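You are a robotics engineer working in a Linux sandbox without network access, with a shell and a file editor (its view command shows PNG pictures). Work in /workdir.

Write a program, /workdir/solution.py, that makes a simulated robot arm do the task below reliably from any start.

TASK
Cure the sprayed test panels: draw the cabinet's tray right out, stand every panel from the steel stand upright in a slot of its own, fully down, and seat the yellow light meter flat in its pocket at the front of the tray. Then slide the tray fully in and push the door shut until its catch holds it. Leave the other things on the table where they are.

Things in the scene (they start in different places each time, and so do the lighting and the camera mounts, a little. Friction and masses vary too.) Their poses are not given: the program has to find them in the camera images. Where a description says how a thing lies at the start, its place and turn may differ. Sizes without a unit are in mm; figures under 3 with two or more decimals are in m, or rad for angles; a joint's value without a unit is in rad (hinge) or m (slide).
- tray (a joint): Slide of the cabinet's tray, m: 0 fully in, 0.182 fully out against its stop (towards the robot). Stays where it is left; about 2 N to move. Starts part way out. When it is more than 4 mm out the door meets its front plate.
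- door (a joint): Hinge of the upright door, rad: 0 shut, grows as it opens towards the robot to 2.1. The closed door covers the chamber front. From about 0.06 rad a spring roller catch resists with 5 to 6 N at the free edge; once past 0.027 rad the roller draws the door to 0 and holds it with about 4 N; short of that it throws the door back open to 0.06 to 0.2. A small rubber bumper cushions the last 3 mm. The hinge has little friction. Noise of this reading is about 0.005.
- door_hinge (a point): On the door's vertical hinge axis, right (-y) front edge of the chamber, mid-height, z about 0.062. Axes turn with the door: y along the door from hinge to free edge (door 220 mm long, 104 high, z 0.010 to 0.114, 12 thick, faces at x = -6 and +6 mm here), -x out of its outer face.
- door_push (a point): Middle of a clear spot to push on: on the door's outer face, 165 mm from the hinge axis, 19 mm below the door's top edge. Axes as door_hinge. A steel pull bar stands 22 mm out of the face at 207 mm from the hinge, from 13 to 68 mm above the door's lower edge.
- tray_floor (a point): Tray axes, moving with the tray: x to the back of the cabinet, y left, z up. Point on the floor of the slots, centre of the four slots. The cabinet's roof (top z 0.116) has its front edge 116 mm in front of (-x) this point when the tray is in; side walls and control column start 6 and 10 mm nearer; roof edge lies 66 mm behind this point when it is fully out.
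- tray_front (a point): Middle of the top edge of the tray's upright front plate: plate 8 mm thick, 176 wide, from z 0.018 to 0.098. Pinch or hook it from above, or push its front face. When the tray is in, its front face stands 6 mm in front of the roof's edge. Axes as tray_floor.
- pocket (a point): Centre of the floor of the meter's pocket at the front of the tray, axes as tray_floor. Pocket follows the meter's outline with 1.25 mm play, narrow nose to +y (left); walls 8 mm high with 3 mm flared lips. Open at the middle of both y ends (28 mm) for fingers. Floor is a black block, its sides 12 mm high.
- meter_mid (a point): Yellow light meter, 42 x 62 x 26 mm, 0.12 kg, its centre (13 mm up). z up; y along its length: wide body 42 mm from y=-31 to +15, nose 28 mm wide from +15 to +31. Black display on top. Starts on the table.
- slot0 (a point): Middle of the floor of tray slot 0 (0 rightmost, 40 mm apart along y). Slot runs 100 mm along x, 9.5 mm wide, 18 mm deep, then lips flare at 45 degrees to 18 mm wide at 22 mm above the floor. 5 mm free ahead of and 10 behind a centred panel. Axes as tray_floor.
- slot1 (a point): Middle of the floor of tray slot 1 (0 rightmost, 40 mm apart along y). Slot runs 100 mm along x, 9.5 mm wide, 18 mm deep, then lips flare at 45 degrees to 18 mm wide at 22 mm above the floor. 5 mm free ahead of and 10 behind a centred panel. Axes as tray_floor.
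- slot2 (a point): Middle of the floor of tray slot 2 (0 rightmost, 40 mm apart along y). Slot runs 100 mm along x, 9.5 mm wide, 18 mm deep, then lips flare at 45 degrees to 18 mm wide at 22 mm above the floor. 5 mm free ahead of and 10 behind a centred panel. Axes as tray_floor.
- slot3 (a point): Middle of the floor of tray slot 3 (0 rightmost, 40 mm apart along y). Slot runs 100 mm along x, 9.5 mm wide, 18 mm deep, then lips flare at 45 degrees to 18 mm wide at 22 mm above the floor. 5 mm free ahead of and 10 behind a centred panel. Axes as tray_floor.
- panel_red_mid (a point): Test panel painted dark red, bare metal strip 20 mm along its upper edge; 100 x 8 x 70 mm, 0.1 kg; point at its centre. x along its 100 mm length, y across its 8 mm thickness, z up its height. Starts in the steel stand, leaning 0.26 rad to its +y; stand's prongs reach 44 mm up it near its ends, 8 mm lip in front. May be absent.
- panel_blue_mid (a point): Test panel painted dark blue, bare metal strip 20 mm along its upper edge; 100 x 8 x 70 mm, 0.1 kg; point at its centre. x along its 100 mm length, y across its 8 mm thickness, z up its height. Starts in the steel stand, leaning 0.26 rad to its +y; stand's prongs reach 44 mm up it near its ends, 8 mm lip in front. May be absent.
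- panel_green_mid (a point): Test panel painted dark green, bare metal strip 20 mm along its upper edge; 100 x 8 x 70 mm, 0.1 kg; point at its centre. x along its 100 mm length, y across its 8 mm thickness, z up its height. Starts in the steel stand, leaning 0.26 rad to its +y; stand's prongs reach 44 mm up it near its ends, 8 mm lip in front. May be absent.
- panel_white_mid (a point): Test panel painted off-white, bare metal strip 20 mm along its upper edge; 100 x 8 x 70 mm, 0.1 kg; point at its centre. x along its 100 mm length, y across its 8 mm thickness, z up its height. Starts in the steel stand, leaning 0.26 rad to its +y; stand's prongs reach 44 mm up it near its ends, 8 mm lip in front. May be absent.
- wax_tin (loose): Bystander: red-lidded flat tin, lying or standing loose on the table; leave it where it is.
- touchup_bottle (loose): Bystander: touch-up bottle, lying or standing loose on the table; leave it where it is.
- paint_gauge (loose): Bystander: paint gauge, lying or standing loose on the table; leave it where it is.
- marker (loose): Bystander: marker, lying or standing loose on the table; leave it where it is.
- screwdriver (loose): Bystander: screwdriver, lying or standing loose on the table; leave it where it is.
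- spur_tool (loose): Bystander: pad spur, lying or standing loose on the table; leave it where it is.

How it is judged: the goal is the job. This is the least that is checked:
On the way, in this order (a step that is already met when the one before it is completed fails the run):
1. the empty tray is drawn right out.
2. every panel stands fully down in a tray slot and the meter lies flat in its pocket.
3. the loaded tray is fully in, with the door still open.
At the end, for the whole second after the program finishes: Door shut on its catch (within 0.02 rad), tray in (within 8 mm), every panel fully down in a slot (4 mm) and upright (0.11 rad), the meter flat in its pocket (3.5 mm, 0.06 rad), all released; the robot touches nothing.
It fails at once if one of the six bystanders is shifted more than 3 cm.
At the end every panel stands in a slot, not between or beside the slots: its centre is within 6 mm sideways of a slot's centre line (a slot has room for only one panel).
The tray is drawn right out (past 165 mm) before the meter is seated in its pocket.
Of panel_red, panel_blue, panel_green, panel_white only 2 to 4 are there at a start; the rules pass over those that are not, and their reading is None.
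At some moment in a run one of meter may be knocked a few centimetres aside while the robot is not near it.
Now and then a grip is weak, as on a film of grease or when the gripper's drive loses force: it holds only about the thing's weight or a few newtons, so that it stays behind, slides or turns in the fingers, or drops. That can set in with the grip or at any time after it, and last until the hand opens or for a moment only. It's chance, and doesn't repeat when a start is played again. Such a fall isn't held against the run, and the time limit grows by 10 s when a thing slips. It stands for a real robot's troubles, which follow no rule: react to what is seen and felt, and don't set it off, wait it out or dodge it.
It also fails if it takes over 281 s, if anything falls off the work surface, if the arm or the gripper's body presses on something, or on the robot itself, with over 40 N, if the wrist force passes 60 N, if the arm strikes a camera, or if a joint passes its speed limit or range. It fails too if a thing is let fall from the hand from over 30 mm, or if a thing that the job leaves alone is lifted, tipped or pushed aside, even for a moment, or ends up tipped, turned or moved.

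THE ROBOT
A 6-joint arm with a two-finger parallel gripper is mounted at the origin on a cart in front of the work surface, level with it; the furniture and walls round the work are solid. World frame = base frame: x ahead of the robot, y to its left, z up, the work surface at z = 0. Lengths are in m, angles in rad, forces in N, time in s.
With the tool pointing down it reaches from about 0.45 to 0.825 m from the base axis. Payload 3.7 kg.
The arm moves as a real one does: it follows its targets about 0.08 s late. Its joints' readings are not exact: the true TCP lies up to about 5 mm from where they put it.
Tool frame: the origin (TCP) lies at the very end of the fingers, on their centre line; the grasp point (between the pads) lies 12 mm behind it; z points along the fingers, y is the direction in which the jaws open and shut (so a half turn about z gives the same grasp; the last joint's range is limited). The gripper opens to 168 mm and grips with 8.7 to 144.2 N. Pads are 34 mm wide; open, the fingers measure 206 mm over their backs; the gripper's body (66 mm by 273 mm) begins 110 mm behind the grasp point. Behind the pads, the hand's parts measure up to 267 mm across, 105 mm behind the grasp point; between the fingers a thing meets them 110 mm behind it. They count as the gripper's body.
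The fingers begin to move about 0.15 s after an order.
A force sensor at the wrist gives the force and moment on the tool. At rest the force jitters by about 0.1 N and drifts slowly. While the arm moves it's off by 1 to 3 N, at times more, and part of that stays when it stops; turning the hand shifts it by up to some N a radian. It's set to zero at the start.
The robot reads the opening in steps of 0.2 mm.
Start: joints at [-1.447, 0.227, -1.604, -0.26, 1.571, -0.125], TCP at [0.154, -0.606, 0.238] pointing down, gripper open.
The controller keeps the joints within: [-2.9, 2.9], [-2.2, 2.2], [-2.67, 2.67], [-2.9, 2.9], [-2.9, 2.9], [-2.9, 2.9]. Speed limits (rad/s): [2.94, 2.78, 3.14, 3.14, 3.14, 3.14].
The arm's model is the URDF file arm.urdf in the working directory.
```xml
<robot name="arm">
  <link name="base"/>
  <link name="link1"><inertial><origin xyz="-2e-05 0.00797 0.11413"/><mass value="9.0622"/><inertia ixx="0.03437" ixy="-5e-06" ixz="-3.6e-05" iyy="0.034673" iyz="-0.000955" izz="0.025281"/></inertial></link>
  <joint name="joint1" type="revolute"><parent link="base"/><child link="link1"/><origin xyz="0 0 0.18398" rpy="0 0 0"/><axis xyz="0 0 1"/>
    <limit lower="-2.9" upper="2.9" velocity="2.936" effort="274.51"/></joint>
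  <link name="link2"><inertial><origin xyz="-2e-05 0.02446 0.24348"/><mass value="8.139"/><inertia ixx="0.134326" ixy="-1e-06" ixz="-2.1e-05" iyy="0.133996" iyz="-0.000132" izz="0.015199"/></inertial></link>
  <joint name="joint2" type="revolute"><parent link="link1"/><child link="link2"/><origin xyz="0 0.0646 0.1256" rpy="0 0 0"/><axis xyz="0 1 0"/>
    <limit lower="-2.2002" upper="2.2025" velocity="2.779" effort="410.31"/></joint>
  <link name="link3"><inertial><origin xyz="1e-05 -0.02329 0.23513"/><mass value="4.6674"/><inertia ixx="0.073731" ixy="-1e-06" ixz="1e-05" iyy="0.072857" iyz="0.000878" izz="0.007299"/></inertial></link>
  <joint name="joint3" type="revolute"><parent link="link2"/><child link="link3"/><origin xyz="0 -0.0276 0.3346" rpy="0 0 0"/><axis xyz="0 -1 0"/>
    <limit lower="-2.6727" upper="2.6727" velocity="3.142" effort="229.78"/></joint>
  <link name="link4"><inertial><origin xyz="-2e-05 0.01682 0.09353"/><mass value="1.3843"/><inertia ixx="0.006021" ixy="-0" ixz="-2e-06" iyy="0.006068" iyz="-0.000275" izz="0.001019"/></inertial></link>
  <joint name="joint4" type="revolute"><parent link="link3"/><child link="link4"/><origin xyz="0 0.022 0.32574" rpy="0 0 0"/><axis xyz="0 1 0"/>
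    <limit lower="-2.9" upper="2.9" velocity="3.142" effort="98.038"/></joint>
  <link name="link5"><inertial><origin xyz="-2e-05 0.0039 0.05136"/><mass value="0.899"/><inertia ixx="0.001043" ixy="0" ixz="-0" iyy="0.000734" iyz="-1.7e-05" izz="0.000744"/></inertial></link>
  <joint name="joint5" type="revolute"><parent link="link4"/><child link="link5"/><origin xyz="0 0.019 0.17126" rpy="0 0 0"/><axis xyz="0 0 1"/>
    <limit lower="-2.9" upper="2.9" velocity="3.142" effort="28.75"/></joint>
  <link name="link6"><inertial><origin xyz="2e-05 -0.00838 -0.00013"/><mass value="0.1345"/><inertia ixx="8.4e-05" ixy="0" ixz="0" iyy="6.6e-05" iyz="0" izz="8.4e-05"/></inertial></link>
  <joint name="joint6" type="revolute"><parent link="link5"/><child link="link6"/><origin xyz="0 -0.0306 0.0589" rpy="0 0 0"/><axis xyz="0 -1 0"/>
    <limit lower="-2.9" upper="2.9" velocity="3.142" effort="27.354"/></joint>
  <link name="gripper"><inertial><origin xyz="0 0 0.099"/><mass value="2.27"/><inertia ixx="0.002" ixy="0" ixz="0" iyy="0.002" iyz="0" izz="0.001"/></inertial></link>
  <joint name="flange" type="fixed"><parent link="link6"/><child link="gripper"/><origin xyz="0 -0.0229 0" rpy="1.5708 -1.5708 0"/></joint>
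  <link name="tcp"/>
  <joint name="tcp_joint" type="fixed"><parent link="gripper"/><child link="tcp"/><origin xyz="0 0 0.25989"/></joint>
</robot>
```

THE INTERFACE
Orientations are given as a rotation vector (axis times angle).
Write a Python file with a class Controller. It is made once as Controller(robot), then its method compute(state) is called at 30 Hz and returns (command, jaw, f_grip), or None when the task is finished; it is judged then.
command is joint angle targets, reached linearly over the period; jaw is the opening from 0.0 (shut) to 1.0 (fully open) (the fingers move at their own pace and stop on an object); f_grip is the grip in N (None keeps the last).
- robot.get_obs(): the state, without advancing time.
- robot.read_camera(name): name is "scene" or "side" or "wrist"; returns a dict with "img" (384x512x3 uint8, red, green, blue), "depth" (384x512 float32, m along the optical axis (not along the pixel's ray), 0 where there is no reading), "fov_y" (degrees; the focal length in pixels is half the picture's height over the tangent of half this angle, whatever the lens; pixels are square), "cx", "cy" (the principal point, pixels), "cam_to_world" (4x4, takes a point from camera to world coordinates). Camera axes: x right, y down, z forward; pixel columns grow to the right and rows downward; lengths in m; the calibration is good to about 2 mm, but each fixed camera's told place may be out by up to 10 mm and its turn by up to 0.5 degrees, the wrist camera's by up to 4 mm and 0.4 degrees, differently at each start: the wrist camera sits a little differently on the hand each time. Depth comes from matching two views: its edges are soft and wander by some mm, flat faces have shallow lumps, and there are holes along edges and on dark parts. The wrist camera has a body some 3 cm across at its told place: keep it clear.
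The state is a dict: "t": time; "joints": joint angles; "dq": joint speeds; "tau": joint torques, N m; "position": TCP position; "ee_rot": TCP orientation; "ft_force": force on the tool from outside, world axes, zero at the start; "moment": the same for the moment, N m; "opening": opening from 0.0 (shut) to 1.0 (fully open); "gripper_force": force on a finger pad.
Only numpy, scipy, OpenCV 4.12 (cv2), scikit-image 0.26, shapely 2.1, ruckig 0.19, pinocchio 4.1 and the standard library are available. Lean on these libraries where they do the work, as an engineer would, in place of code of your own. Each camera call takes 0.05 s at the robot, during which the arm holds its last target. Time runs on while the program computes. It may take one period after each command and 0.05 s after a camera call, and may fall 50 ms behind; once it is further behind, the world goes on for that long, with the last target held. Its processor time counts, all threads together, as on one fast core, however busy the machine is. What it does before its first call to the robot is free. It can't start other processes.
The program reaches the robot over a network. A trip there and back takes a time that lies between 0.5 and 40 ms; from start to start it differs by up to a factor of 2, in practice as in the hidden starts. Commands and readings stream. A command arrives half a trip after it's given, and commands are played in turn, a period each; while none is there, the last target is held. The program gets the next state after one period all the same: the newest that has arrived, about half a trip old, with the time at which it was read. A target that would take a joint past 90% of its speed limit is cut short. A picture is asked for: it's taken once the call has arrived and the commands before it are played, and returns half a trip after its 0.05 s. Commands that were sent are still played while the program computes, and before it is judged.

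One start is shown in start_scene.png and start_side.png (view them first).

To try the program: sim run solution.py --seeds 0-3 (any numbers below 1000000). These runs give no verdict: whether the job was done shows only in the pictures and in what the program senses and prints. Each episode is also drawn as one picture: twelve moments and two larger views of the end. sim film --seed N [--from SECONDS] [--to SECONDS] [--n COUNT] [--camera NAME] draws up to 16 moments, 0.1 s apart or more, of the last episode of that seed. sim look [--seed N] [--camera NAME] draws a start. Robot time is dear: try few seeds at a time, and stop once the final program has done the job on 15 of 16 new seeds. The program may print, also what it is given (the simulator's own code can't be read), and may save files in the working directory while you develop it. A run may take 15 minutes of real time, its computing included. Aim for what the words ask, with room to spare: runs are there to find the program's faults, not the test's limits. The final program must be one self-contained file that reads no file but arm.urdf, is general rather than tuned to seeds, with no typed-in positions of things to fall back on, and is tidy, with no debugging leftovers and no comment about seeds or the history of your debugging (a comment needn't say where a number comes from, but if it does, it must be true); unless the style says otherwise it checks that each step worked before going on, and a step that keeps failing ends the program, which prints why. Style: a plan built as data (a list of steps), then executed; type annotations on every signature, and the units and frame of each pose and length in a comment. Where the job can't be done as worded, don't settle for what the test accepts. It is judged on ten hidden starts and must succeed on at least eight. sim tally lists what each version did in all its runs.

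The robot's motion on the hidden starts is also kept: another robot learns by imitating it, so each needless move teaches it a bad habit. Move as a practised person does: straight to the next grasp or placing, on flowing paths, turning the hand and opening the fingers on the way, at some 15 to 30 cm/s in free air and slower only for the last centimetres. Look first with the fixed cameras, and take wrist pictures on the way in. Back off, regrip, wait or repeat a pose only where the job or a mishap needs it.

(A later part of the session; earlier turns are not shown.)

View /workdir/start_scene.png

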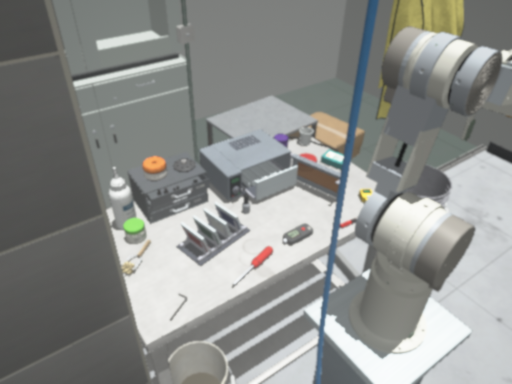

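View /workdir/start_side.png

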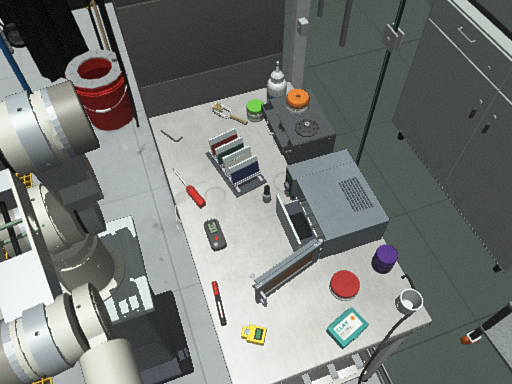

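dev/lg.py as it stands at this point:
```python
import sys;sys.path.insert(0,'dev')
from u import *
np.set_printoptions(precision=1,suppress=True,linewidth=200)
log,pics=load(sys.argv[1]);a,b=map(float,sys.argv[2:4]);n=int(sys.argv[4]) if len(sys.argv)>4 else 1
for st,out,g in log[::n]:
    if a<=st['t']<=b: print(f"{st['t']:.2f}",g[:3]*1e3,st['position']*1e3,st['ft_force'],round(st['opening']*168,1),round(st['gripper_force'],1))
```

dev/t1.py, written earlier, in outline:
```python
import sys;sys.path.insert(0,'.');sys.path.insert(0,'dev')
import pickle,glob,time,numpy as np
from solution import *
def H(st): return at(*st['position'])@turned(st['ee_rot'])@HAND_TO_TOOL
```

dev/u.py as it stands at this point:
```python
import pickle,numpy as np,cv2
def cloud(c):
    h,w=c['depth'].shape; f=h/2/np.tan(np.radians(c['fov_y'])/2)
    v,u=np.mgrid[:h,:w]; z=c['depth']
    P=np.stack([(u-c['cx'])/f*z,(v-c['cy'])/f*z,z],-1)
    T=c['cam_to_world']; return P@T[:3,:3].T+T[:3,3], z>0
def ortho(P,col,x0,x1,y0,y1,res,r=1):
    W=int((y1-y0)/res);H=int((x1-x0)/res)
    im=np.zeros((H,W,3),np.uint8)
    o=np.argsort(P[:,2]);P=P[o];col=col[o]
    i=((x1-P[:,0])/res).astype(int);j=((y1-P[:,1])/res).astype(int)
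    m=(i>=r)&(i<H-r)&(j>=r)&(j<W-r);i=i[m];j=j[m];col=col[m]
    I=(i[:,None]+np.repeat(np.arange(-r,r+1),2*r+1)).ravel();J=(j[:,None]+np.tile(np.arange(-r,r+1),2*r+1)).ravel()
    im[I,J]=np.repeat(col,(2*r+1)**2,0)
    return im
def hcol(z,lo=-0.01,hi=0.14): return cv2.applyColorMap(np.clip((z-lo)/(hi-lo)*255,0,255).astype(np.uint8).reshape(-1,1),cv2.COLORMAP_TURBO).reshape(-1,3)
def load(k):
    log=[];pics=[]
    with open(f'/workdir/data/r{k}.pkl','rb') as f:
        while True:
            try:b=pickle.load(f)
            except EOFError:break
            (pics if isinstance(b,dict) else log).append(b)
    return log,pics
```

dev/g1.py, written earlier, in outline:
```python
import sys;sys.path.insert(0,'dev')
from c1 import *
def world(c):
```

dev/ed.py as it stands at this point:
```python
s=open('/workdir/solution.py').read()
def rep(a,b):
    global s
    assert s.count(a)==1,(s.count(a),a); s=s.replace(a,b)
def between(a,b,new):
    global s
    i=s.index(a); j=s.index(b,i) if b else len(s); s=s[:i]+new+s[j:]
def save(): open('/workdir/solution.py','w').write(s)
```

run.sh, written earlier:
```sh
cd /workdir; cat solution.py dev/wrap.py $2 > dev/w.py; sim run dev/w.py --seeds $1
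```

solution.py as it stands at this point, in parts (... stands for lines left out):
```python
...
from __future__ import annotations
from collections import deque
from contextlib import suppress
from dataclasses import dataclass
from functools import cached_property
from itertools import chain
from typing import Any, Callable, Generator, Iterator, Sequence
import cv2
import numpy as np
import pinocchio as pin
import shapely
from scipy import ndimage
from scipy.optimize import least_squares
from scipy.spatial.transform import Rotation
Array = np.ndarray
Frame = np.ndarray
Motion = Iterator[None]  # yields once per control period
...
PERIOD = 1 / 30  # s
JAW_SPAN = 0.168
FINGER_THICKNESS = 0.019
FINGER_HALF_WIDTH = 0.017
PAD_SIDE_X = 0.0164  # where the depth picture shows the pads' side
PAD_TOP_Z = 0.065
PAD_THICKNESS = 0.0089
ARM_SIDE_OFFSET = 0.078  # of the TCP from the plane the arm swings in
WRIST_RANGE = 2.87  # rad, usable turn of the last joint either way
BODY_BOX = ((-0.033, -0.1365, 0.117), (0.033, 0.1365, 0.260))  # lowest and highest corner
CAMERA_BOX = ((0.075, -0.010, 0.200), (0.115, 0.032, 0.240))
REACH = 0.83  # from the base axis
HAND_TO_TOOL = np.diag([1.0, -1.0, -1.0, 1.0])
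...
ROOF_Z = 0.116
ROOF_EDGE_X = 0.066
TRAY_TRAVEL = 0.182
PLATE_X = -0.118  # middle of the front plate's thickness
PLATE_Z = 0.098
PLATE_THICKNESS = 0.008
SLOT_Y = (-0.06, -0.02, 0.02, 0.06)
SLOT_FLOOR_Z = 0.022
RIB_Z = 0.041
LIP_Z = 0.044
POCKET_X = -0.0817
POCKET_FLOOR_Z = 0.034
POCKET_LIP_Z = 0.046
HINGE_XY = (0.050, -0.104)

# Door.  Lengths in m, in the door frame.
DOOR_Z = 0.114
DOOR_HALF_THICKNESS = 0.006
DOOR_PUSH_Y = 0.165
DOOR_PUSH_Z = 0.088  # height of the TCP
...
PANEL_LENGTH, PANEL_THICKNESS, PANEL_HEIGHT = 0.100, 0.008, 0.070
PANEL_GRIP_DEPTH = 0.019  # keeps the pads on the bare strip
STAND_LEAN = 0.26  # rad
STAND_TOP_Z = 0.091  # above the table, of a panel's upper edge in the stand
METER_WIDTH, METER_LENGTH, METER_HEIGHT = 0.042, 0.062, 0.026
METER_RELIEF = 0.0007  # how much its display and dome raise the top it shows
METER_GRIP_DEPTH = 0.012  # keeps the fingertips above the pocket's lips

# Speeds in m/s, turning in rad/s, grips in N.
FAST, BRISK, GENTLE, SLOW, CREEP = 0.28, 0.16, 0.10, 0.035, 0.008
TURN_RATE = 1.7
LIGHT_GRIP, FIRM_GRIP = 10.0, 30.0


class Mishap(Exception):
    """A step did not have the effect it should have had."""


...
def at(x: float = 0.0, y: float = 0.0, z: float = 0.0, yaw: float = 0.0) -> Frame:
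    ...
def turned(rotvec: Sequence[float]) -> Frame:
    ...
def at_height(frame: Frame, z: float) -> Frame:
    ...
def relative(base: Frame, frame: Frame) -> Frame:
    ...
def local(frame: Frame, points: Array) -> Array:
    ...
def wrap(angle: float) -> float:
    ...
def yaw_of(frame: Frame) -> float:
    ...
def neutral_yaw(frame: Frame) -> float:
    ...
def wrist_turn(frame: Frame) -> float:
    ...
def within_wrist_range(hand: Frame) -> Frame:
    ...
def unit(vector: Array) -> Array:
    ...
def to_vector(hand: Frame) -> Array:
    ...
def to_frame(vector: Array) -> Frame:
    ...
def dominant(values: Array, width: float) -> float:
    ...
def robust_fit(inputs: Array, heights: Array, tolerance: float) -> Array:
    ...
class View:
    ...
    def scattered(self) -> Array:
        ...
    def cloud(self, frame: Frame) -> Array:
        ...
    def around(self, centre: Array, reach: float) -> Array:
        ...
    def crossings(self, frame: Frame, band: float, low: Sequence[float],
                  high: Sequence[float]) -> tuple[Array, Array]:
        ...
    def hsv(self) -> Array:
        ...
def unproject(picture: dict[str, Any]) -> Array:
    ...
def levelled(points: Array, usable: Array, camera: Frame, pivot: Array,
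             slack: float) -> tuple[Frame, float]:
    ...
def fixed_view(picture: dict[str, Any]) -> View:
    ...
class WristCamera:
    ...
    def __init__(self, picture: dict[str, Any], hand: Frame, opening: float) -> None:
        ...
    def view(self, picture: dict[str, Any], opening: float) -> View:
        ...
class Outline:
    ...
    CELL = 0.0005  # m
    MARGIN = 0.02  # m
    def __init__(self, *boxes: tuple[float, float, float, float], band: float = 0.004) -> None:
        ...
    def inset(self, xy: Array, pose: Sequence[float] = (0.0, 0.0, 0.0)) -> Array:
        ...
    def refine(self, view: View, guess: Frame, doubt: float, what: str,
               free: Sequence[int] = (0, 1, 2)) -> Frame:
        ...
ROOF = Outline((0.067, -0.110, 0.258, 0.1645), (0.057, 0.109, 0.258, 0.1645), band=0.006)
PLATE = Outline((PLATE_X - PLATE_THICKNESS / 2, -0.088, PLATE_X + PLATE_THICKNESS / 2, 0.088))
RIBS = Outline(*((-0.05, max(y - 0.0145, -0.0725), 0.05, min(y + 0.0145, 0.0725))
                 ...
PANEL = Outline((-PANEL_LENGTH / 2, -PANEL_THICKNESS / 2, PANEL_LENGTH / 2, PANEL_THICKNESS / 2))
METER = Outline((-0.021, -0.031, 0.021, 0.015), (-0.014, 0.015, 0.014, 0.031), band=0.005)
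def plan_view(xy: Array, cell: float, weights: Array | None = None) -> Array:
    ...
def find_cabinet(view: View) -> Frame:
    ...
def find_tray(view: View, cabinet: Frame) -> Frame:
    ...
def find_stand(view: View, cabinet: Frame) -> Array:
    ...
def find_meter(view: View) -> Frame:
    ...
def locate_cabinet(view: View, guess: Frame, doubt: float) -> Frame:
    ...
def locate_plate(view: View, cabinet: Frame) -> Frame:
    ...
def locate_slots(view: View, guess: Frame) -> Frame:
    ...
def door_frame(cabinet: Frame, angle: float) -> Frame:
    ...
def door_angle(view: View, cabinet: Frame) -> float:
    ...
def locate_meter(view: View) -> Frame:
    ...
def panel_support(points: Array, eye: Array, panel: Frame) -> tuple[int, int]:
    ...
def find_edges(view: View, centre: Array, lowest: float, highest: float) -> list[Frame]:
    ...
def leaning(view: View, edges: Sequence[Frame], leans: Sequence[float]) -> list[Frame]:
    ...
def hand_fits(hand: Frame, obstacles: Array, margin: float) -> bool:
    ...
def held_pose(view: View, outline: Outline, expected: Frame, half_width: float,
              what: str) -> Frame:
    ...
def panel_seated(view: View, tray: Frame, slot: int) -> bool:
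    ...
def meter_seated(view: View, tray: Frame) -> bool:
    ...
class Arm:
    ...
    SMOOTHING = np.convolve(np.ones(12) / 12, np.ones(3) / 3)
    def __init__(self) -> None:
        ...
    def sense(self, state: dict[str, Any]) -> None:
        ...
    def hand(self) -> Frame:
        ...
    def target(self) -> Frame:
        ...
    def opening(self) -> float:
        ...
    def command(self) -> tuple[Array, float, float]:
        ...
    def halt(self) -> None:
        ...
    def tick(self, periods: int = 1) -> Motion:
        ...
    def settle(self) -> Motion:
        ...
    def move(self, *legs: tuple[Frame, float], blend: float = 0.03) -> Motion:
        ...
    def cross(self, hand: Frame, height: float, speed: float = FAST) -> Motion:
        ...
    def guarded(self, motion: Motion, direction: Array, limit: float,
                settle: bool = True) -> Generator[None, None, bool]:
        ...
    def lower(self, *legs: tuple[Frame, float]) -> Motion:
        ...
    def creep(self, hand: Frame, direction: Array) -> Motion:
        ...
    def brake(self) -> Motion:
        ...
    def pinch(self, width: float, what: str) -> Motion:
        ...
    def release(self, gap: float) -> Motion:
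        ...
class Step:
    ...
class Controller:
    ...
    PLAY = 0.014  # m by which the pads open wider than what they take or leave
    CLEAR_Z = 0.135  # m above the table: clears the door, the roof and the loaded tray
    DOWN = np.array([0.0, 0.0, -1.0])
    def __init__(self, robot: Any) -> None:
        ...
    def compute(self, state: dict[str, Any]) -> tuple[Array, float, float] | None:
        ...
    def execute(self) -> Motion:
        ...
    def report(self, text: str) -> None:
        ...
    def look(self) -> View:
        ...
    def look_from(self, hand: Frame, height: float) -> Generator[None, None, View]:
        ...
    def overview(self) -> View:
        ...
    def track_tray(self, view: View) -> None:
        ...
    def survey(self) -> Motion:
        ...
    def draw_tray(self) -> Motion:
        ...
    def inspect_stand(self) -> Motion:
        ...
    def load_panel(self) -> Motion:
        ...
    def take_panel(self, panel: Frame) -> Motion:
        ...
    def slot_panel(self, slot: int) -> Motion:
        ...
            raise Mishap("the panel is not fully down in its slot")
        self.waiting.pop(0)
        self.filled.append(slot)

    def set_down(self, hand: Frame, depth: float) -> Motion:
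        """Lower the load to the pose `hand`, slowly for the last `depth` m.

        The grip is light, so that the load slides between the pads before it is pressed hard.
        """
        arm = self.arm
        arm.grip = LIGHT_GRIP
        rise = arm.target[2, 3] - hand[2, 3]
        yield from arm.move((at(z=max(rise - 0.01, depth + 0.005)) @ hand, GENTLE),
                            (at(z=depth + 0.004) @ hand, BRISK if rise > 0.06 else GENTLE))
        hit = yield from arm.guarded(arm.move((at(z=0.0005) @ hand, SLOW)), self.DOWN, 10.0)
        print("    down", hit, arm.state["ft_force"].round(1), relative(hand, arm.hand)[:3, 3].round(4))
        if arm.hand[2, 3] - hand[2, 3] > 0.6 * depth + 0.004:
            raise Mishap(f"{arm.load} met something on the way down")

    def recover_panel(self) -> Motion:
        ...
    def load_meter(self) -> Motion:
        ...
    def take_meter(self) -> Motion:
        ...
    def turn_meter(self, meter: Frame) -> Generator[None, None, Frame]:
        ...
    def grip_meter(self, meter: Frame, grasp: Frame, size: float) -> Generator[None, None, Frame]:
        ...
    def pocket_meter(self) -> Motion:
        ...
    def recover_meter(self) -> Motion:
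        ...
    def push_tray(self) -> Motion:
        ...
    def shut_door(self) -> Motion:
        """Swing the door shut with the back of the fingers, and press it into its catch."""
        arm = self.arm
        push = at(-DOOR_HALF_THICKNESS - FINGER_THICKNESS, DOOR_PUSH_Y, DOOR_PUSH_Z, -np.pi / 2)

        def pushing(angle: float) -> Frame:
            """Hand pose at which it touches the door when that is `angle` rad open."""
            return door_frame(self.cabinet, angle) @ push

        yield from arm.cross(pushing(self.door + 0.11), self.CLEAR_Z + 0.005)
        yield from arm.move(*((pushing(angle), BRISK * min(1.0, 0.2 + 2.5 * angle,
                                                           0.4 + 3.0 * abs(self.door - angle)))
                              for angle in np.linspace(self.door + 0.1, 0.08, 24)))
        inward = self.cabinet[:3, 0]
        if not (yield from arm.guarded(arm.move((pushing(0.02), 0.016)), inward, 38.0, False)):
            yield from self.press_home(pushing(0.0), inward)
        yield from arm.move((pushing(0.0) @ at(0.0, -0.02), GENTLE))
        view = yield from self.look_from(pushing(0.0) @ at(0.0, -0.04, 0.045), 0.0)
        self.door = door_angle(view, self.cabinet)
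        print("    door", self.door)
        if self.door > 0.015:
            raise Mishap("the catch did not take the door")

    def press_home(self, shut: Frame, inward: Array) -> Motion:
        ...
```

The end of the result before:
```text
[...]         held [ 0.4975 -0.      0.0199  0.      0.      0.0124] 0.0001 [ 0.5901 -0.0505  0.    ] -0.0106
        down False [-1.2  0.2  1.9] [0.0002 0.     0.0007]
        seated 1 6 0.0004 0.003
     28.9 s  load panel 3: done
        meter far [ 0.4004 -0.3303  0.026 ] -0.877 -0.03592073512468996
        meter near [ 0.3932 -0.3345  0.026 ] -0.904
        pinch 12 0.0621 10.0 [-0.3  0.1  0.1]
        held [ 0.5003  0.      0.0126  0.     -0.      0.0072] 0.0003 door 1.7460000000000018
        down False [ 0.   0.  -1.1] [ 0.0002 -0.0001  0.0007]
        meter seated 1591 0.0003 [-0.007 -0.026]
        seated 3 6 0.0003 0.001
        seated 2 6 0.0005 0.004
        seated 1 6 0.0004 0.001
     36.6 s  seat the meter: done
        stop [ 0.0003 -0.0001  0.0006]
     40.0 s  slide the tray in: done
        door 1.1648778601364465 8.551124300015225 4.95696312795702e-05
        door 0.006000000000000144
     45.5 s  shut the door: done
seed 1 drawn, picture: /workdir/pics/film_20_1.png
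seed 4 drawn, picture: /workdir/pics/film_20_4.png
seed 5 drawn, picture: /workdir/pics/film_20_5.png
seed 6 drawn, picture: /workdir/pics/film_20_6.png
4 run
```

```bash
cd /workdir; python dev/lg.py 29839 30.6 32.5 2; python dev/lg.py 29839 37.6 39.1 2; cat > dev/t8.py <<'E'
from t1 import *
from u import *
from g1 import grid
ims=[]
for k in (28964,27847,29839,27315):
    log,pics=load(k);W=[p for p in pics if p['name']=='wrist'];w=WristCamera(W[0],H(W[0]['st']),.168)
    V=[w.view(p,p['st']['opening']*.168) for p in W]
    v=fixed_view(pics[1]);c=find_cabinet(v);c=locate_cabinet(V[1],c,.008);c=locate_cabinet(V[4],c,.004);tr=locate_slots(V[4],c)
    P=np.vstack([V[i].cloud(tr) for i in (2,)]);a=(-.125,-.04,-.05,.05,.00022);P=P[P[:,2]<.06]
    m=(abs(P[:,1]+.01)<.012)
    print(k,[round(np.mean(P[m&(abs(P[:,0]*1e3-x)<.5),2])*1e3) for x in range(-111,-51)])
    r=[grid(ortho(P,hcol(P[:,2],.03,.046),*a,r=2),*a)]
    P=V[5].cloud(tr);P=P[P[:,2]<.06];r.append(grid(ortho(P,hcol(P[:,2],.03,.046),*a,r=2),*a))
    for v in V[6:]:
        if abs(v.hand[0,3]-tr[0,3]+.08)<.01:
          try:
            t2=locate_slots(v,tr);M=locate_meter(v);print('   meter in tray',s(relative(t2,M)),'hand',s(relative(t2,v.hand)),relative(c,t2)[0,3].round(4))
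          except Mishap as e:print(e)
    ims.append(np.vstack(r))
cv2.imwrite('pics/m.png',np.hstack(ims))
E
python dev/t8.py
```

View /workdir/pics/m.png

```text
30.65 [498.4 -90.3 118.5] [ 473.6 -133.8  159.3] [0.4 1.5 0.8] 61.9 22.5
30.72 [498.4 -90.3 118.5] [ 482.1 -119.7  155.7] [2.  1.6 1.3] 61.9 22.5
30.78 [498.4 -90.3 118.5] [ 488.6 -108.1  149.3] [ 1.   1.2 -0.4] 61.9 22.5
30.85 [498.4 -90.3 118.5] [493.4 -99.4 141.8] [ 1.3  1.1 -0.7] 61.9 22.5
30.92 [498.4 -90.3 118.5] [496.3 -93.6 134.1] [ 0.5  1.2 -1.5] 61.9 22.5
30.98 [498.4 -90.3 118.5] [497.7 -90.5 126.9] [ 0.5  0.6 -1.5] 61.9 22.5
31.05 [498.4 -90.3 118.5] [497.7 -89.6 121. ] [ 0.2  0.2 -2.8] 61.9 22.5
31.12 [498.4 -90.3 118.5] [497.2 -89.7 117.6] [-0.6 -0.3 -3.2] 61.9 22.5
31.18 [498.4 -90.3 118.5] [497.5 -90.2 117.5] [ 0.4 -0.7 -1.2] 61.9 22.5
31.30 [498.2 -90.3 111.4] [498.2 -90.8 118.9] [-0.1 -0.6 -1. ] 61.9 10.0
31.37 [498.1 -90.3 102.6] [498.5 -90.9 119.3] [-0.3 -0.6 -1.8] 61.9 10.0
31.43 [498.1 -90.3  92.4] [499.4 -91.2 119.6] [ 0.1 -0.3 -0.3] 61.9 10.0
31.50 [498.1 -90.3  81.3] [500.  -91.3 118.1] [ 0.2 -0.5  0.5] 61.9 10.0
31.57 [498.1 -90.3  70.3] [499.8 -91.1 114. ] [-0.4 -0.8  0.1] 61.9 10.0
31.63 [498.1 -90.3  63.6] [499.4 -90.9 107.8] [-0.5 -0.7 -0.8] 61.9 10.0
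31.70 [498.1 -90.3  61.2] [499.2 -90.8 100. ] [ 0.  -0.7 -1.1] 61.9 10.0
31.77 [498.1 -90.3  58.8] [498.9 -90.6  90.9] [ 0.1 -1.3 -1.5] 61.9 10.0
31.83 [498.1 -90.3  56.4] [498.3 -90.4  81.4] [ 0.3 -0.3 -1.7] 61.9 10.0
31.90 [498.1 -90.3  54. ] [497.6 -90.2  72.7] [ 0.1 -0.4 -2.3] 61.9 10.0
31.97 [498.1 -90.3  51.6] [497.2 -90.1  65.6] [ 0.5 -0.2 -2.2] 61.9 10.0
32.03 [498.1 -90.3  49.2] [497.8 -90.   60.9] [ 2.6 -0.3  6.8] 61.9 10.0
32.10 [498.1 -90.3  49.2] [498.9 -90.3  58.4] [ 3.2 -0.3  7.8] 61.9 10.0
32.17 [498.1 -90.3  49.2] [499.5 -90.4  56.6] [ 3.4 -0.2  8.3] 61.9 10.0
32.23 [500.  -90.5  55.3] [500.  -90.5  55.3] [-0.6  3.4 15.5] 61.9 10.1
32.30 [500.  -90.5  55.3] [500.  -90.2  54. ] [2.6 0.9 9.3] 61.9 10.0
32.37 [500.  -90.5  55.3] [499.9 -90.2  54.3] [ 4.2 -0.6 -3.6] 61.9 10.0
32.43 [500.  -90.5  55.3] [499.8 -90.2  54.7] [-0.2 -0.3  0. ] 65.2 0.0
32.50 [500.  -90.5  55.3] [499.8 -90.2  54.9] [-0.  -0.5  0.1] 72.7 0.0
37.65 [497.6 -90.3  92.3] [498.2 -90.6 116.5] [-0.1 -0.4 -0.7] 61.9 10.0
37.72 [497.6 -90.3  81.2] [498.8 -90.7 115.5] [-0.1 -0.4 -0.1] 61.9 10.0
37.78 [497.6 -90.3  70.2] [498.9 -90.7 112.3] [-0.7 -0.4  0.3] 61.9 10.0
37.85 [497.6 -90.3  63.5] [498.8 -90.6 106.7] [-0.4 -0.6 -0.2] 61.9 10.0
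37.92 [497.6 -90.3  61.1] [498.6 -90.5  99.2] [-0.2 -0.1 -0.2] 61.9 10.0
37.98 [497.6 -90.3  58.7] [498.2 -90.3  90.2] [ 0.7  0.1 -0.1] 61.9 10.0
38.05 [497.6 -90.3  56.3] [497.4 -90.   80.5] [-0.7 -0.4 -1.8] 61.9 10.0
38.12 [497.6 -90.3  53.9] [496.7 -89.8  71.8] [-0.5 -0.3 -2.3] 61.9 10.0
38.18 [497.6 -90.3  51.6] [496.3 -89.6  64.8] [-0.3 -0.5 -2.8] 61.9 10.0
38.25 [497.6 -90.3  49.2] [496.1 -89.6  59.5] [-0.3 -0.7 -2. ] 61.9 10.0
38.32 [497.6 -90.3  49.2] [496.9 -89.7  56.7] [ 1.7 -0.2  5.1] 61.9 10.0
38.38 [497.6 -90.3  49.2] [498.  -90.   55.5] [0.8 0.6 5.8] 61.9 10.0
38.45 [497.6 -90.3  49.2] [498.6 -90.1  54.4] [1.2 0.1 5.9] 61.9 10.0
38.52 [497.6 -90.3  49.2] [498.8 -90.2  53.1] [ 3.8 -2.7  1.6] 61.9 10.0
38.58 [497.6 -90.3  49.2] [498.8 -90.2  51.8] [ 4.9 -3.1  2.9] 61.9 10.0
38.65 [497.6 -90.3  49.2] [498.8 -90.3  50.8] [ 5.3 -3.1  2.9] 61.9 10.0
38.72 [497.6 -90.3  49.2] [498.8 -90.3  50.3] [ 5.1 -3.1  3.1] 61.9 10.0
38.78 [497.6 -90.3  49.2] [498.8 -90.3  50.1] [ 4.8 -2.9  2.8] 61.9 10.0
38.85 [497.6 -90.3  49.2] [498.8 -90.3  50.1] [ 4.7 -2.8  2.8] 61.9 10.0
38.92 [497.6 -90.3  49.2] [498.8 -90.3  50.1] [ 4.5 -2.9  2.9] 61.9 10.0
38.98 [497.6 -90.3  49.2] [498.8 -90.3  50.1] [ 4.7 -2.8  2.8] 61.9 10.0
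39.05 [497.6 -90.3  49.2] [498.4 -90.1  49.8] [-0.1 -0.1  0.4] 65.2 0.0
28964 [23, 24, 29, 36, 43, 42, 39, 36, 35, 34, 34, 34, 34, 34, 34, 34, 34, 34, 34, 34, 34, 35, 34, 34, 34, 35, 34, 34, 34, 34, 34, 34, 34, 34, 34, 34, 34, 34, 34, 34, 34, 34, 34, 34, 34, 34, 34, 34, 34, 34, 37, 41, 43, 43, 41, 40, 37, 35, 32, 30]
   meter in tray [-0.08 -0.    0.13  0.  ] hand [-0.08  0.    0.12  0.  ] 0.0004
   meter in tray [-0.08  0.    0.06  0.02] hand [-0.08  0.    0.05 -0.  ] 0.0002
27847 [26, 32, 40, 44, 44, 42, 40, 37, 35, 35, 35, 34, 34, 34, 34, 35, 34, 34, 34, 35, 34, 34, 34, 34, 34, 34, 34, 34, 34, 34, 34, 34, 34, 34, 34, 34, 34, 34, 34, 34, 34, 34, 34, 34, 34, 34, 34, 34, 34, 34, 37, 41, 42, 43, 42, 39, 39, 35, 33, 28]
what is seen does not have the shape of the slots
   meter in tray [-0.08 -0.    0.13 -0.02] hand [-0.08 -0.    0.12  0.  ] 0.0001
   meter in tray [-0.08 -0.    0.06  0.02] hand [-0.08 -0.    0.05  0.  ] 0.0001
29839 [24, 28, 35, 39, 42, 42, 40, 37, 35, 34, 34, 34, 34, 34, 34, 34, 34, 34, 34, 35, 35, 35, 35, 35, 34, 34, 34, 34, 34, 34, 34, 34, 34, 34, 34, 34, 34, 33, 33, 33, 34, 34, 34, 34, 34, 34, 34, 34, 34, 35, 37, 39, 41, 43, 41, 42, 35, 36, 30, 29]
   meter in tray [-0.08 -0.    0.13 -0.02] hand [-0.08  0.    0.12 -0.  ] -0.0
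   meter in tray [-0.08  0.    0.06 -0.01] hand [-0.08  0.    0.05 -0.  ] 0.0004
   meter in tray [-0.08  0.    0.06 -0.01] hand [-0.08  0.    0.16 -0.  ] 0.0006
   meter in tray [-0.08 -0.    0.06 -0.01] hand [-0.08  0.    0.11 -0.06] 0.0003
   meter in tray [-0.08 -0.    0.13 -0.01] hand [-0.08 -0.    0.12 -0.  ] 0.0003
   meter in tray [-0.08  0.    0.06 -0.01] hand [-0.08  0.    0.05 -0.  ] 0.0002
27315 [26, 26, 31, 36, 41, 43, 41, 39, 36, 34, 34, 34, 34, 35, 35, 35, 35, 35, 34, 34, 35, 35, 36, 35, 35, 36, 36, 34, 34, 34, 34, 34, 34, 34, 34, 34, 34, 34, 34, 34, 34, 34, 34, 34, 34, 34, 34, 34, 34, 34, 35, 38, 41, 42, 43, 41, 40, 37, 35, 32]
   meter in tray [-0.08  0.    0.13  0.02] hand [-0.08  0.    0.12 -0.  ] 0.0007
   meter in tray [-0.08  0.    0.06  0.02] hand [-0.08  0.    0.05 -0.  ] 0.0007
```

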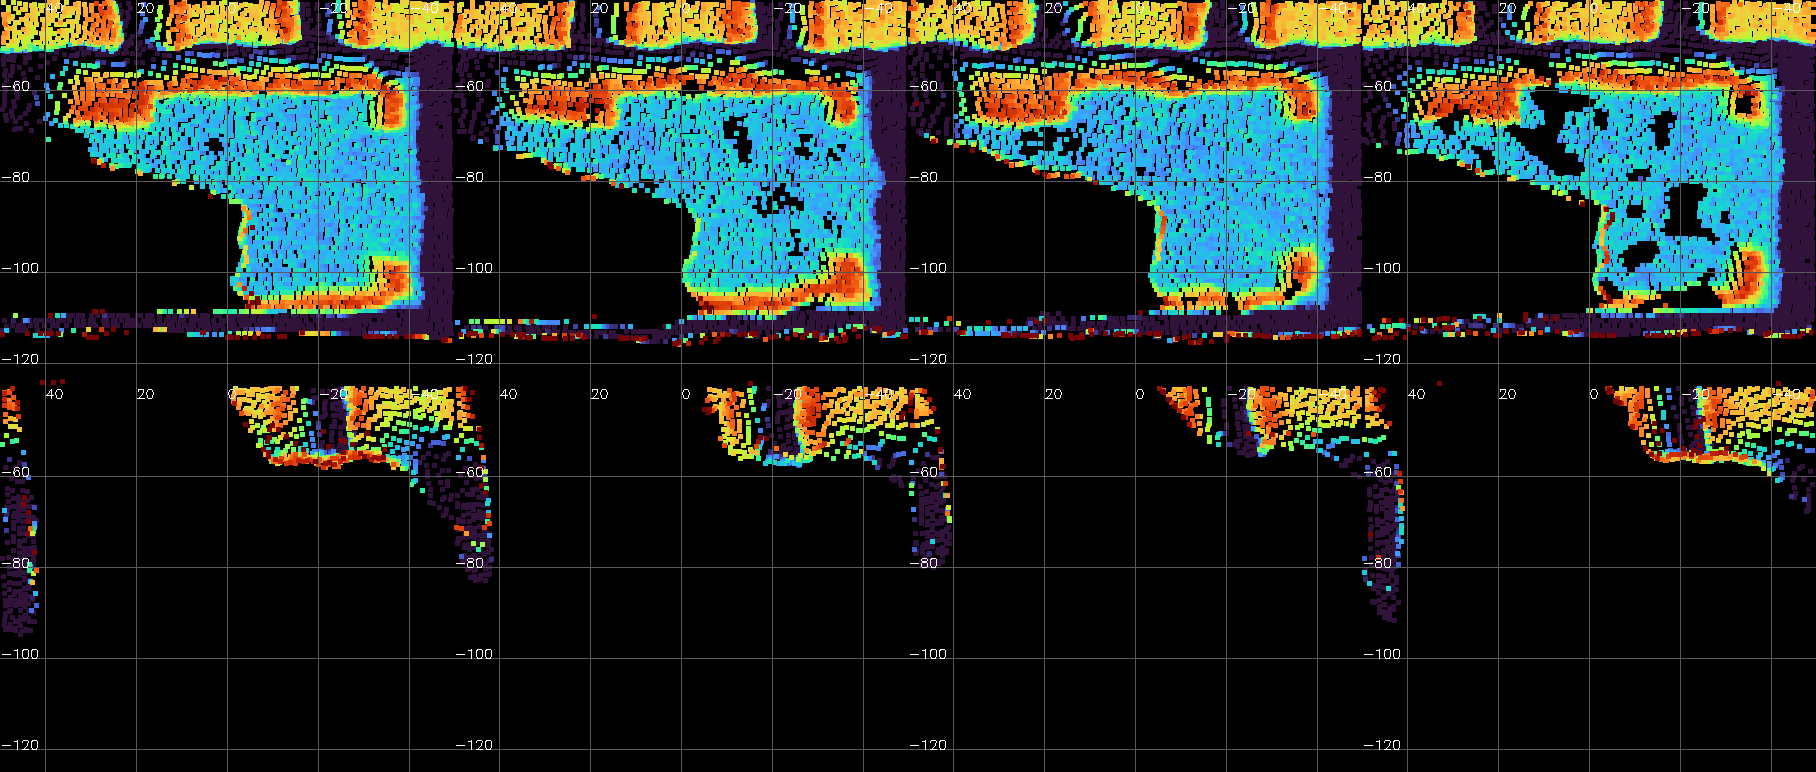

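```bash
cd /workdir; cat > dev/t9.py <<'E'
from t1 import *
from u import *
ims=[]
for k in (27194,29582,27147,28964,27847,29839,27315):
    log,pics=load(k);W=[p for p in pics if p['name']=='wrist'];w=WristCamera(W[0],H(W[0]['st']),.168)
    V=[w.view(p,p['st']['opening']*.168) for p in W]
    v=fixed_view(pics[1]);c=find_cabinet(v);c=locate_cabinet(V[1],c,.008);c=locate_cabinet(V[4],c,.004);tr=locate_slots(V[4],c);print(k)
    for v,p in list(zip(V,W))[6:]:
        if abs(v.hand[0,3]-tr[0,3]+.08)<.01 and abs(v.hand[1,3]-tr[1,3])<.02:
          try:
            t2=locate_slots(v,tr);M=locate_meter(v)
            tilt=np.linalg.inv(v.hand@w.mount)
            try: cr=s(relative(c,locate_cabinet(v,c,.003)))*1e3
            except Mishap: cr=None
            print('   meter',(s(relative(t2,M))*1e3).round(1),'hand',(s(relative(t2,v.hand))*1e3).round(1),relative(c,t2)[0,3].round(4),'lev',((v.eye-(v.hand@w.mount)[:3,3])/.155*1e3).round(1),cr)
            if k==29839: ims.append(cv2.resize(p['img'][130:290,180:360,::-1],None,fx=3.5,fy=3.5,interpolation=cv2.INTER_CUBIC))
          except Mishap as e:print(e)
cv2.imwrite('pics/m.png',(np.vstack([np.hstack(ims[:3]),np.hstack(ims[3:6])])/255)**.6*255)
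E
python dev/t9.py
```

View /workdir/pics/m.png

```text
27194
   meter [-82.1   0.3 133.1   3.7] hand [-83.6   0.7 123.    0.7] 0.0 lev [-1.9  7.5  0.5] [-0.7929 -1.7025 -0.1745  7.6086]
   meter [-82.2  -0.1  60.    3.3] hand [-83.2  -0.   52.3   1.9] -0.0 lev [-1.5  7.6  0.2] [ 1.8083 -4.5639  0.2324 33.3961]
29582
   meter [-83.1   0.  134.4  -7.8] hand [-83.2   0.9 122.3  -0.3] 0.0032 lev [-0.6 -1.2  0.5] [-0.364  -0.9148 -0.1389  4.98  ]
   meter [-81.9   0.3  59.9  15.5] hand [-82.2   0.3  48.   -0.3] 0.0022 lev [-0.3 -1.7  0.3] [-0.9689 -2.9968  0.387   1.9785]
27147
   meter [-83.1  -0.7 133.8  26.9] hand [-83.7  -0.4 121.7   3.9] 0.0007 lev [-2.6  4.9  1.2] [-0.3413 -2.5726 -0.1172  7.3979]
   meter [-81.4  -1.3  59.9  26.6] hand [-82.9  -0.7  48.4   4.4] 0.0004 lev [-2.   4.7  0.9] [-3.1113 -2.6831  0.1578 -6.9855]
28964
   meter [-81.2  -0.3 129.7   0. ] hand [-81.7   0.1 117.7   0.2] 0.0004 lev [-2.2  3.3  1.1] [-0.4511 -1.1415 -0.0755  5.6204]
   meter [-81.5   0.8  59.8  18.8] hand [-81.9   0.2  48.5  -0. ] 0.0002 lev [-2.1  2.7  1.1] [ 4.1109 -5.8927  0.219  48.3028]
27847
   meter [-81.   -0.6 129.8 -22.2] hand [-81.5  -0.4 117.7   4.1] 0.0001 lev [-2.7  3.5  1.3] [-0.5189 -1.1491 -0.0966  7.0499]
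   meter [-81.3  -0.5  60.   18.6] hand [-82.1  -0.3  48.4   3.6] 0.0001 lev [-2.1  3.2  0.9] [ 2.43   -4.5976  0.2542 37.5444]
29839
   meter [-82.   -0.5 129.4 -19.4] hand [-82.2   0.2 117.6  -0.9] -0.0 lev [-0.2  1.3  0. ] [-0.4344 -2.16   -0.1187  4.6105]
   meter [-78.1   0.4  63.3 -14.1] hand [-80.5   0.4  54.4  -1.8] 0.0004 lev [-0.1  1.5 -0. ] [ 1.8642 -5.0324  0.0179 25.6385]
   meter [-78.9   0.2  63.5  -5.7] hand [-80.1   0.  160.7  -1.8] 0.0006 lev [-0.2  1.5  0. ] [-0.1462 -1.9404 -0.1867  4.0769]
   meter [-78.1  -0.1  63.4  -7.3] hand [-79.6   0.9 111.7 -61. ] 0.0003 lev [-0.3  1.3  0.1] [-0.497  -2.4485 -0.1274  3.7855]
   meter [-81.   -0.8 130.3 -12.1] hand [-81.9  -0.3 118.4  -2.2] 0.0003 lev [-0.   1.3 -0.1] [-0.5294 -2.0135 -0.1392  5.0186]
   meter [-81.3   0.1  59.9  -5.8] hand [-82.5   0.7  48.6  -0.7] 0.0002 lev [-0.   1.  -0.1] [ -3.7954  -1.3876   0.0949 -16.5643]
27315
   meter [-82.    0.  129.9  17.1] hand [-82.3   0.6 117.7  -2.5] 0.0007 lev [-2.6  4.2  1.3] [-0.109  -1.237  -0.0545  2.9963]
   meter [-82.3   0.8  60.   19.1] hand [-81.6   0.7  48.3  -1.6] 0.0007 lev [-3.6  4.2  1.9] [-2.2966 -1.9014  0.3167 -7.9751]
[ WARN:0@19.502] global loadsave.cpp:1063 imwrite_ Unsupported depth image for selected encoder is fallbacked to CV_8U.
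```

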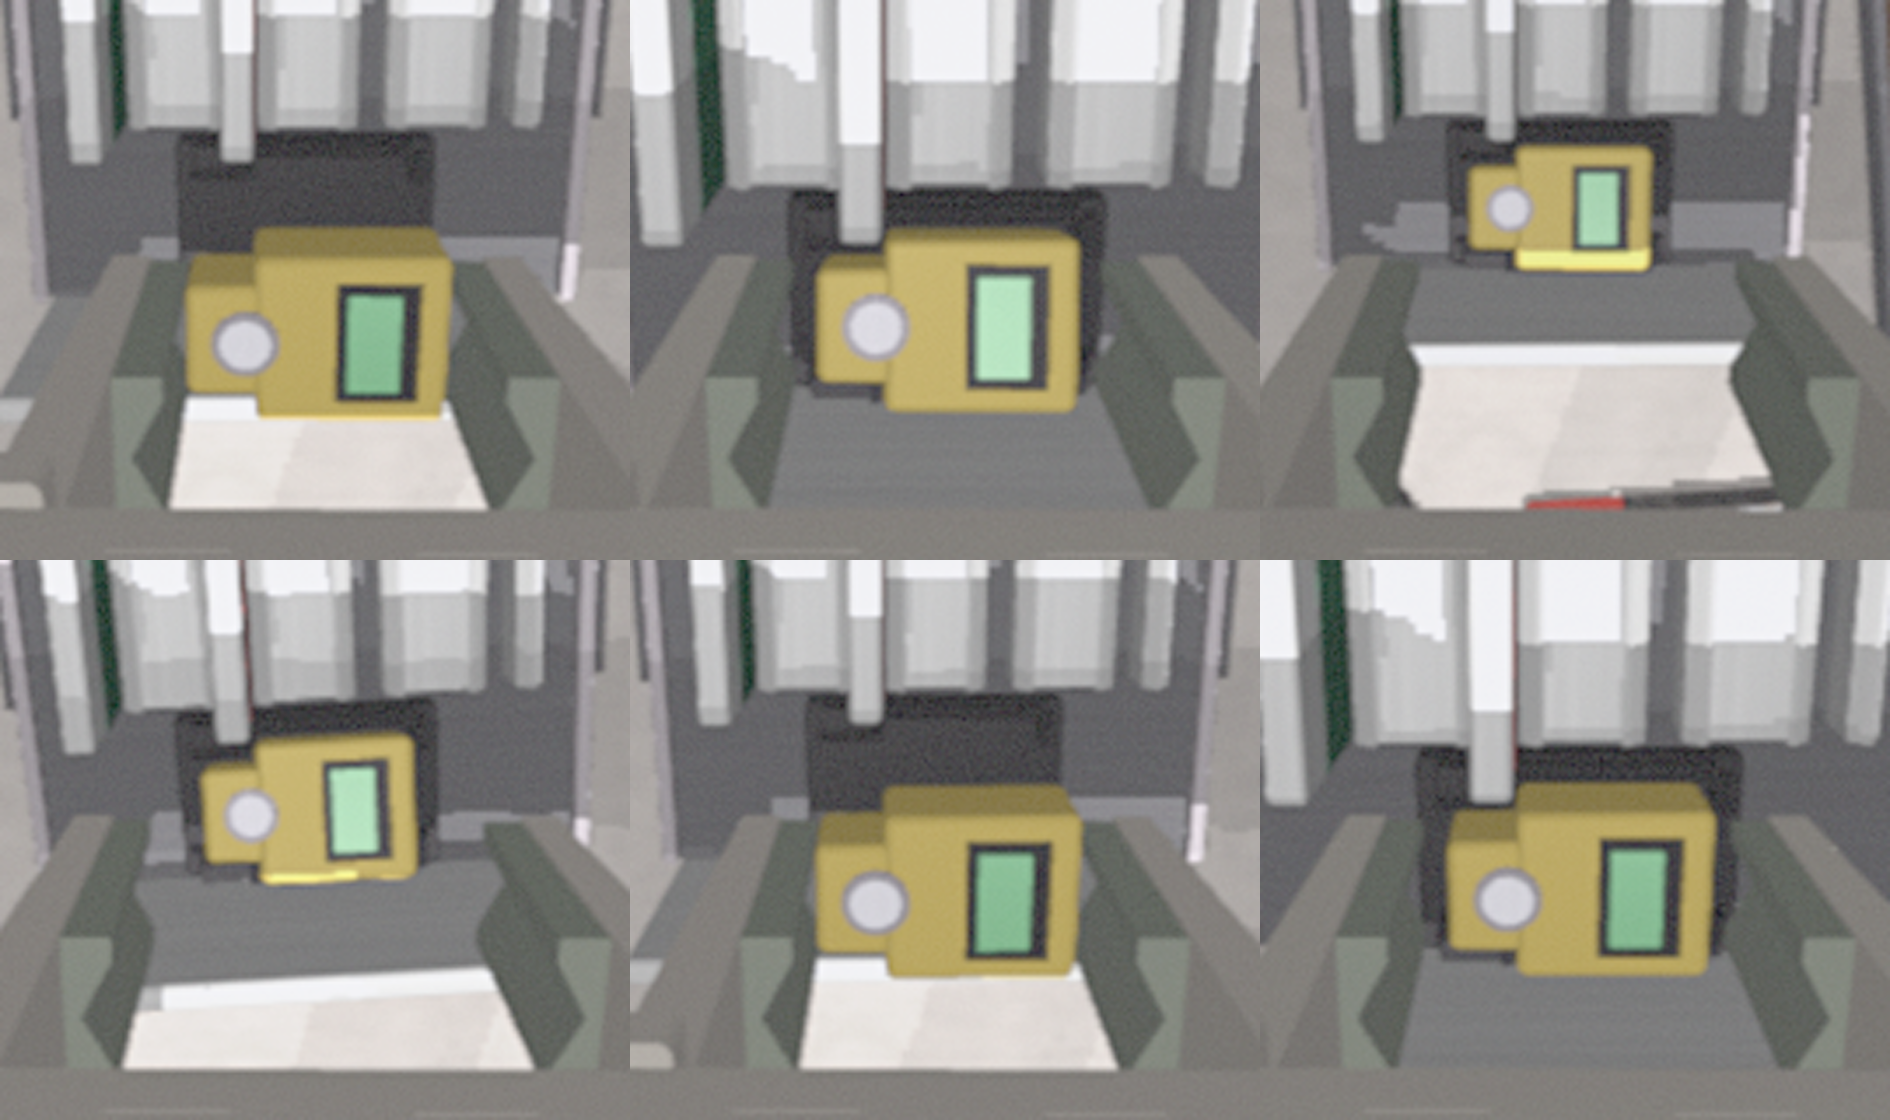

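```bash
cd /workdir; python - <<'E'
import sys;sys.path.insert(0,'dev')
from ed import *
rep("POCKET_X = -0.0817","POCKET_X = -0.0804  # where the wrist camera shows the middle of a centred meter")
rep("if self.door > 0.015:","if self.door > 0.018:")
rep("LIGHT_GRIP, FIRM_GRIP = 10.0, 30.0","LIGHT_GRIP, EASY_GRIP, FIRM_GRIP = 10.0, 16.0, 30.0")
rep('''        arm.grip = LIGHT_GRIP
        rise = arm.target[2, 3] - hand[2, 3]
        yield from arm.move((at(z=max(rise - 0.01, depth + 0.005)) @ hand, GENTLE),
                            (at(z=depth + 0.004) @ hand, BRISK if rise > 0.06 else GENTLE))
''','''        arm.grip = EASY_GRIP
        rise = arm.target[2, 3] - hand[2, 3]
        if rise > depth + 0.02:
            yield from arm.move((at(z=rise - 0.01) @ hand, GENTLE),
                                (at(z=depth + 0.008) @ hand, GENTLE))
''')
rep("The grip is light, so","The grip is eased, so")
rep("SLOW, CREEP = 0.28, 0.16, 0.10, 0.035,","SLOW, CREEP = 0.28, 0.16, 0.10, 0.04,")
save()
E
cat > dev/f.sh <<'E'
grep -vE "pinch|seated [0-3] [3-6] -?0.000|tip|: done|stop \[|drawn|printed|^ *held \[ ?(0.[45]|[45].[0-9]*e-01)[0-9]* +-?0.[0e+]* +(0.01[29]|0.020|1.9)|down False"
E
bash dev/run.sh 7-14 > dev/out1.txt; bash dev/f.sh < dev/out1.txt
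```

```text
seed 7: stopped at 35.06 s: the force at the wrist passed 60 N (35.06 s, 0.21 s of it while the program computed)
  peaks (forces smoothed over 0.04 s; joint_speed as a share of its limit): {'wrist_N': 64.31, 'joint_speed': 0.47}
    rec 27276
        panels 4 [(0.5191, 0.1445, 0.0914, 0.135, -0.26), (0.5157, 0.1891, 0.0915, 0.129, -0.26), (0.507, 0.233, 0.0913, 0.134, -0.26), (0.504, 0.2777, 0.0912, 0.137, -0.26)]
        meter far [ 0.5126 -0.2638  0.0264] 0.489 1.100308068255841
seed 8: ran (27.57 s, 0.16 s of it while the program computed)
  peaks (forces smoothed over 0.04 s; joint_speed as a share of its limit): {'wrist_N': 22.56, 'joint_speed': 0.57}
    rec 29933
        panels 2 [(0.4958, 0.2711, 0.0917, -0.009, -0.26), (0.4956, 0.3159, 0.0916, -0.012, -0.26)]
     17.3 s  load panel 2: the panel slipped out of the hand
        found [ 0.656  0.298  0.118  1.533 -0.066 -0.062]
     20.6 s  load panel 2: the fingers met something on the way down
     22.8 s  load panel 2: cannot find the panel
     24.2 s  load panel 2: cannot find the panel
     25.6 s  load panel 2: cannot find the panel
     26.3 s  giving up: could not load panel 2 in 5 tries
seed 9: ran (46.02 s, 0.16 s of it while the program computed)
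  peaks (forces smoothed over 0.04 s; joint_speed as a share of its limit): {'wrist_N': 26.64, 'joint_speed': 0.43}
    rec 28997
        panels 3 [(0.5116, 0.2099, 0.0915, 0.11, -0.26), (0.5047, 0.2539, 0.0916, 0.107, -0.26), (0.5023, 0.2987, 0.0916, 0.109, -0.26)]
        meter far [ 0.4495 -0.3186  0.026 ] -2.081 -1.3222781882579664
        meter near [ 0.4543 -0.3234  0.0261] -2.133
        meter seated 1620 0.0003 [ 0.    -0.033]
        door 1.2772425663310167 8.125296446333795 0.0006244769324567636
        door 0.010000000000000148
seed 10: ran (46.18 s, 0.13 s of it while the program computed)
  peaks (forces smoothed over 0.04 s; joint_speed as a share of its limit): {'wrist_N': 22.25, 'joint_speed': 0.41}
    rec 28622
        panels 3 [(0.4947, 0.2215, 0.0913, -0.312, -0.26), (0.5086, 0.2636, 0.0916, -0.309, -0.26), (0.5209, 0.3068, 0.0914, -0.311, -0.26)]
        held [ 0.4997  0.      0.02   -0.     -0.      0.0098] -0.0 [ 0.5781 -0.0749  0.    ] 0.0186
        meter far [ 0.4956 -0.385   0.026 ] -0.498 0.28746411807888217
        meter near [ 0.5023 -0.3944  0.0261] -0.473
        meter seated 1514 0.0003 [-0.01  -0.031]
        door 0.9331643598329211 7.634635979295523 0.0008198059412724066
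        door 0.014000000000000151
seed 11: ran (40.49 s, 0.33 s of it while the program computed)
  peaks (forces smoothed over 0.04 s; joint_speed as a share of its limit): {'wrist_N': 18.24, 'joint_speed': 0.41}
    rec 27863
        panels 2 [(0.4358, 0.1154, 0.0915, -0.005, -0.26), (0.4389, 0.2042, 0.0915, 0.012, -0.26)]
        meter far [ 0.4716 -0.3679  0.026 ] 0.297 1.090370479793
        meter near [ 0.47   -0.3655  0.0264] 0.319
        meter seated 1526 0.0001 [ 0.003 -0.035]
     29.7 s  slide the tray in: the tray stuck before it was in
        door 0.6914418953228746 9.81062547881018 -0.00016923325527702995
        door 0.006000000000000144
seed 12: ran (52.82 s, 0.23 s of it while the program computed)
  peaks (forces smoothed over 0.04 s; joint_speed as a share of its limit): {'wrist_N': 29.21, 'joint_speed': 0.51}
    rec 29345
        panels 4 [(0.4766, 0.175, 0.0916, -0.009, -0.26), (0.4791, 0.2192, 0.0919, -0.018, -0.26), (0.4816, 0.2635, 0.0917, -0.015, -0.26), (0.4799, 0.3083, 0.0916, -0.022, -0.26)]
        meter far [ 0.4724 -0.3317  0.026 ] 0.986 1.7336924798485587
        meter near [ 0.4822 -0.3331  0.0264] 0.993
        meter seated 1588 0.0002 [-0.011 -0.029]
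        door 1.4258013149588855 9.815517506918763 0.0011267174060782493
        door 0.014000000000000151
seed 13: ran (51.99 s, 0.17 s of it while the program computed)
  peaks (forces smoothed over 0.04 s; joint_speed as a share of its limit): {'wrist_N': 24.46, 'joint_speed': 0.41}
    rec 29903
        panels 4 [(0.4613, 0.1102, 0.0915, -0.227, -0.26), (0.4711, 0.1539, 0.0914, -0.243, -0.26), (0.4861, 0.1958, 0.0914, -0.232, -0.26), (0.4966, 0.2398, 0.0913, -0.234, -0.26)]
        meter far [ 0.3729 -0.3823  0.0262] -1.612 -0.6671595691303351
        meter near [ 0.3807 -0.378   0.0261] -1.642
        meter seated 1577 -0.0001 [ 0.005 -0.035]
        door 0.8273617123456894 7.20736412700138 0.001035638246454377
        door 0.010000000000000148
seed 14: ran (55.03 s, 0.17 s of it while the program computed)
  peaks (forces smoothed over 0.04 s; joint_speed as a share of its limit): {'wrist_N': 20.43, 'joint_speed': 0.62}
    rec 30424
        panels 4 [(0.4666, 0.2317, 0.0917, 0.04, -0.26), (0.4642, 0.2756, 0.0916, 0.038, -0.26), (0.4648, 0.3206, 0.0915, 0.043, -0.26), (0.4587, 0.3647, 0.0915, 0.032, -0.26)]
        held [ 0.5     0.      0.02   -0.      0.      0.0143] 0.0 [ 5.924e-01 -6.930e-02  3.000e-04] 0.0277
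        meter far [ 0.4954 -0.4307  0.0317] 1.701 2.5354081167657583
        meter near [ 0.4964 -0.4232  0.0263] 1.67
        held [ 5.009e-01 -0.000e+00  1.000e-02  0.000e+00 -0.000e+00  5.000e-04] -0.0007 door 1.8580000000000019
        meter seated 1585 0.0002 [-0.008 -0.034]
        seated 0 6 0.0 -0.001
        door 0.4574061557588262 9.21397988155335 0.000833875440454576
        door 0.014000000000000151
8 run
```

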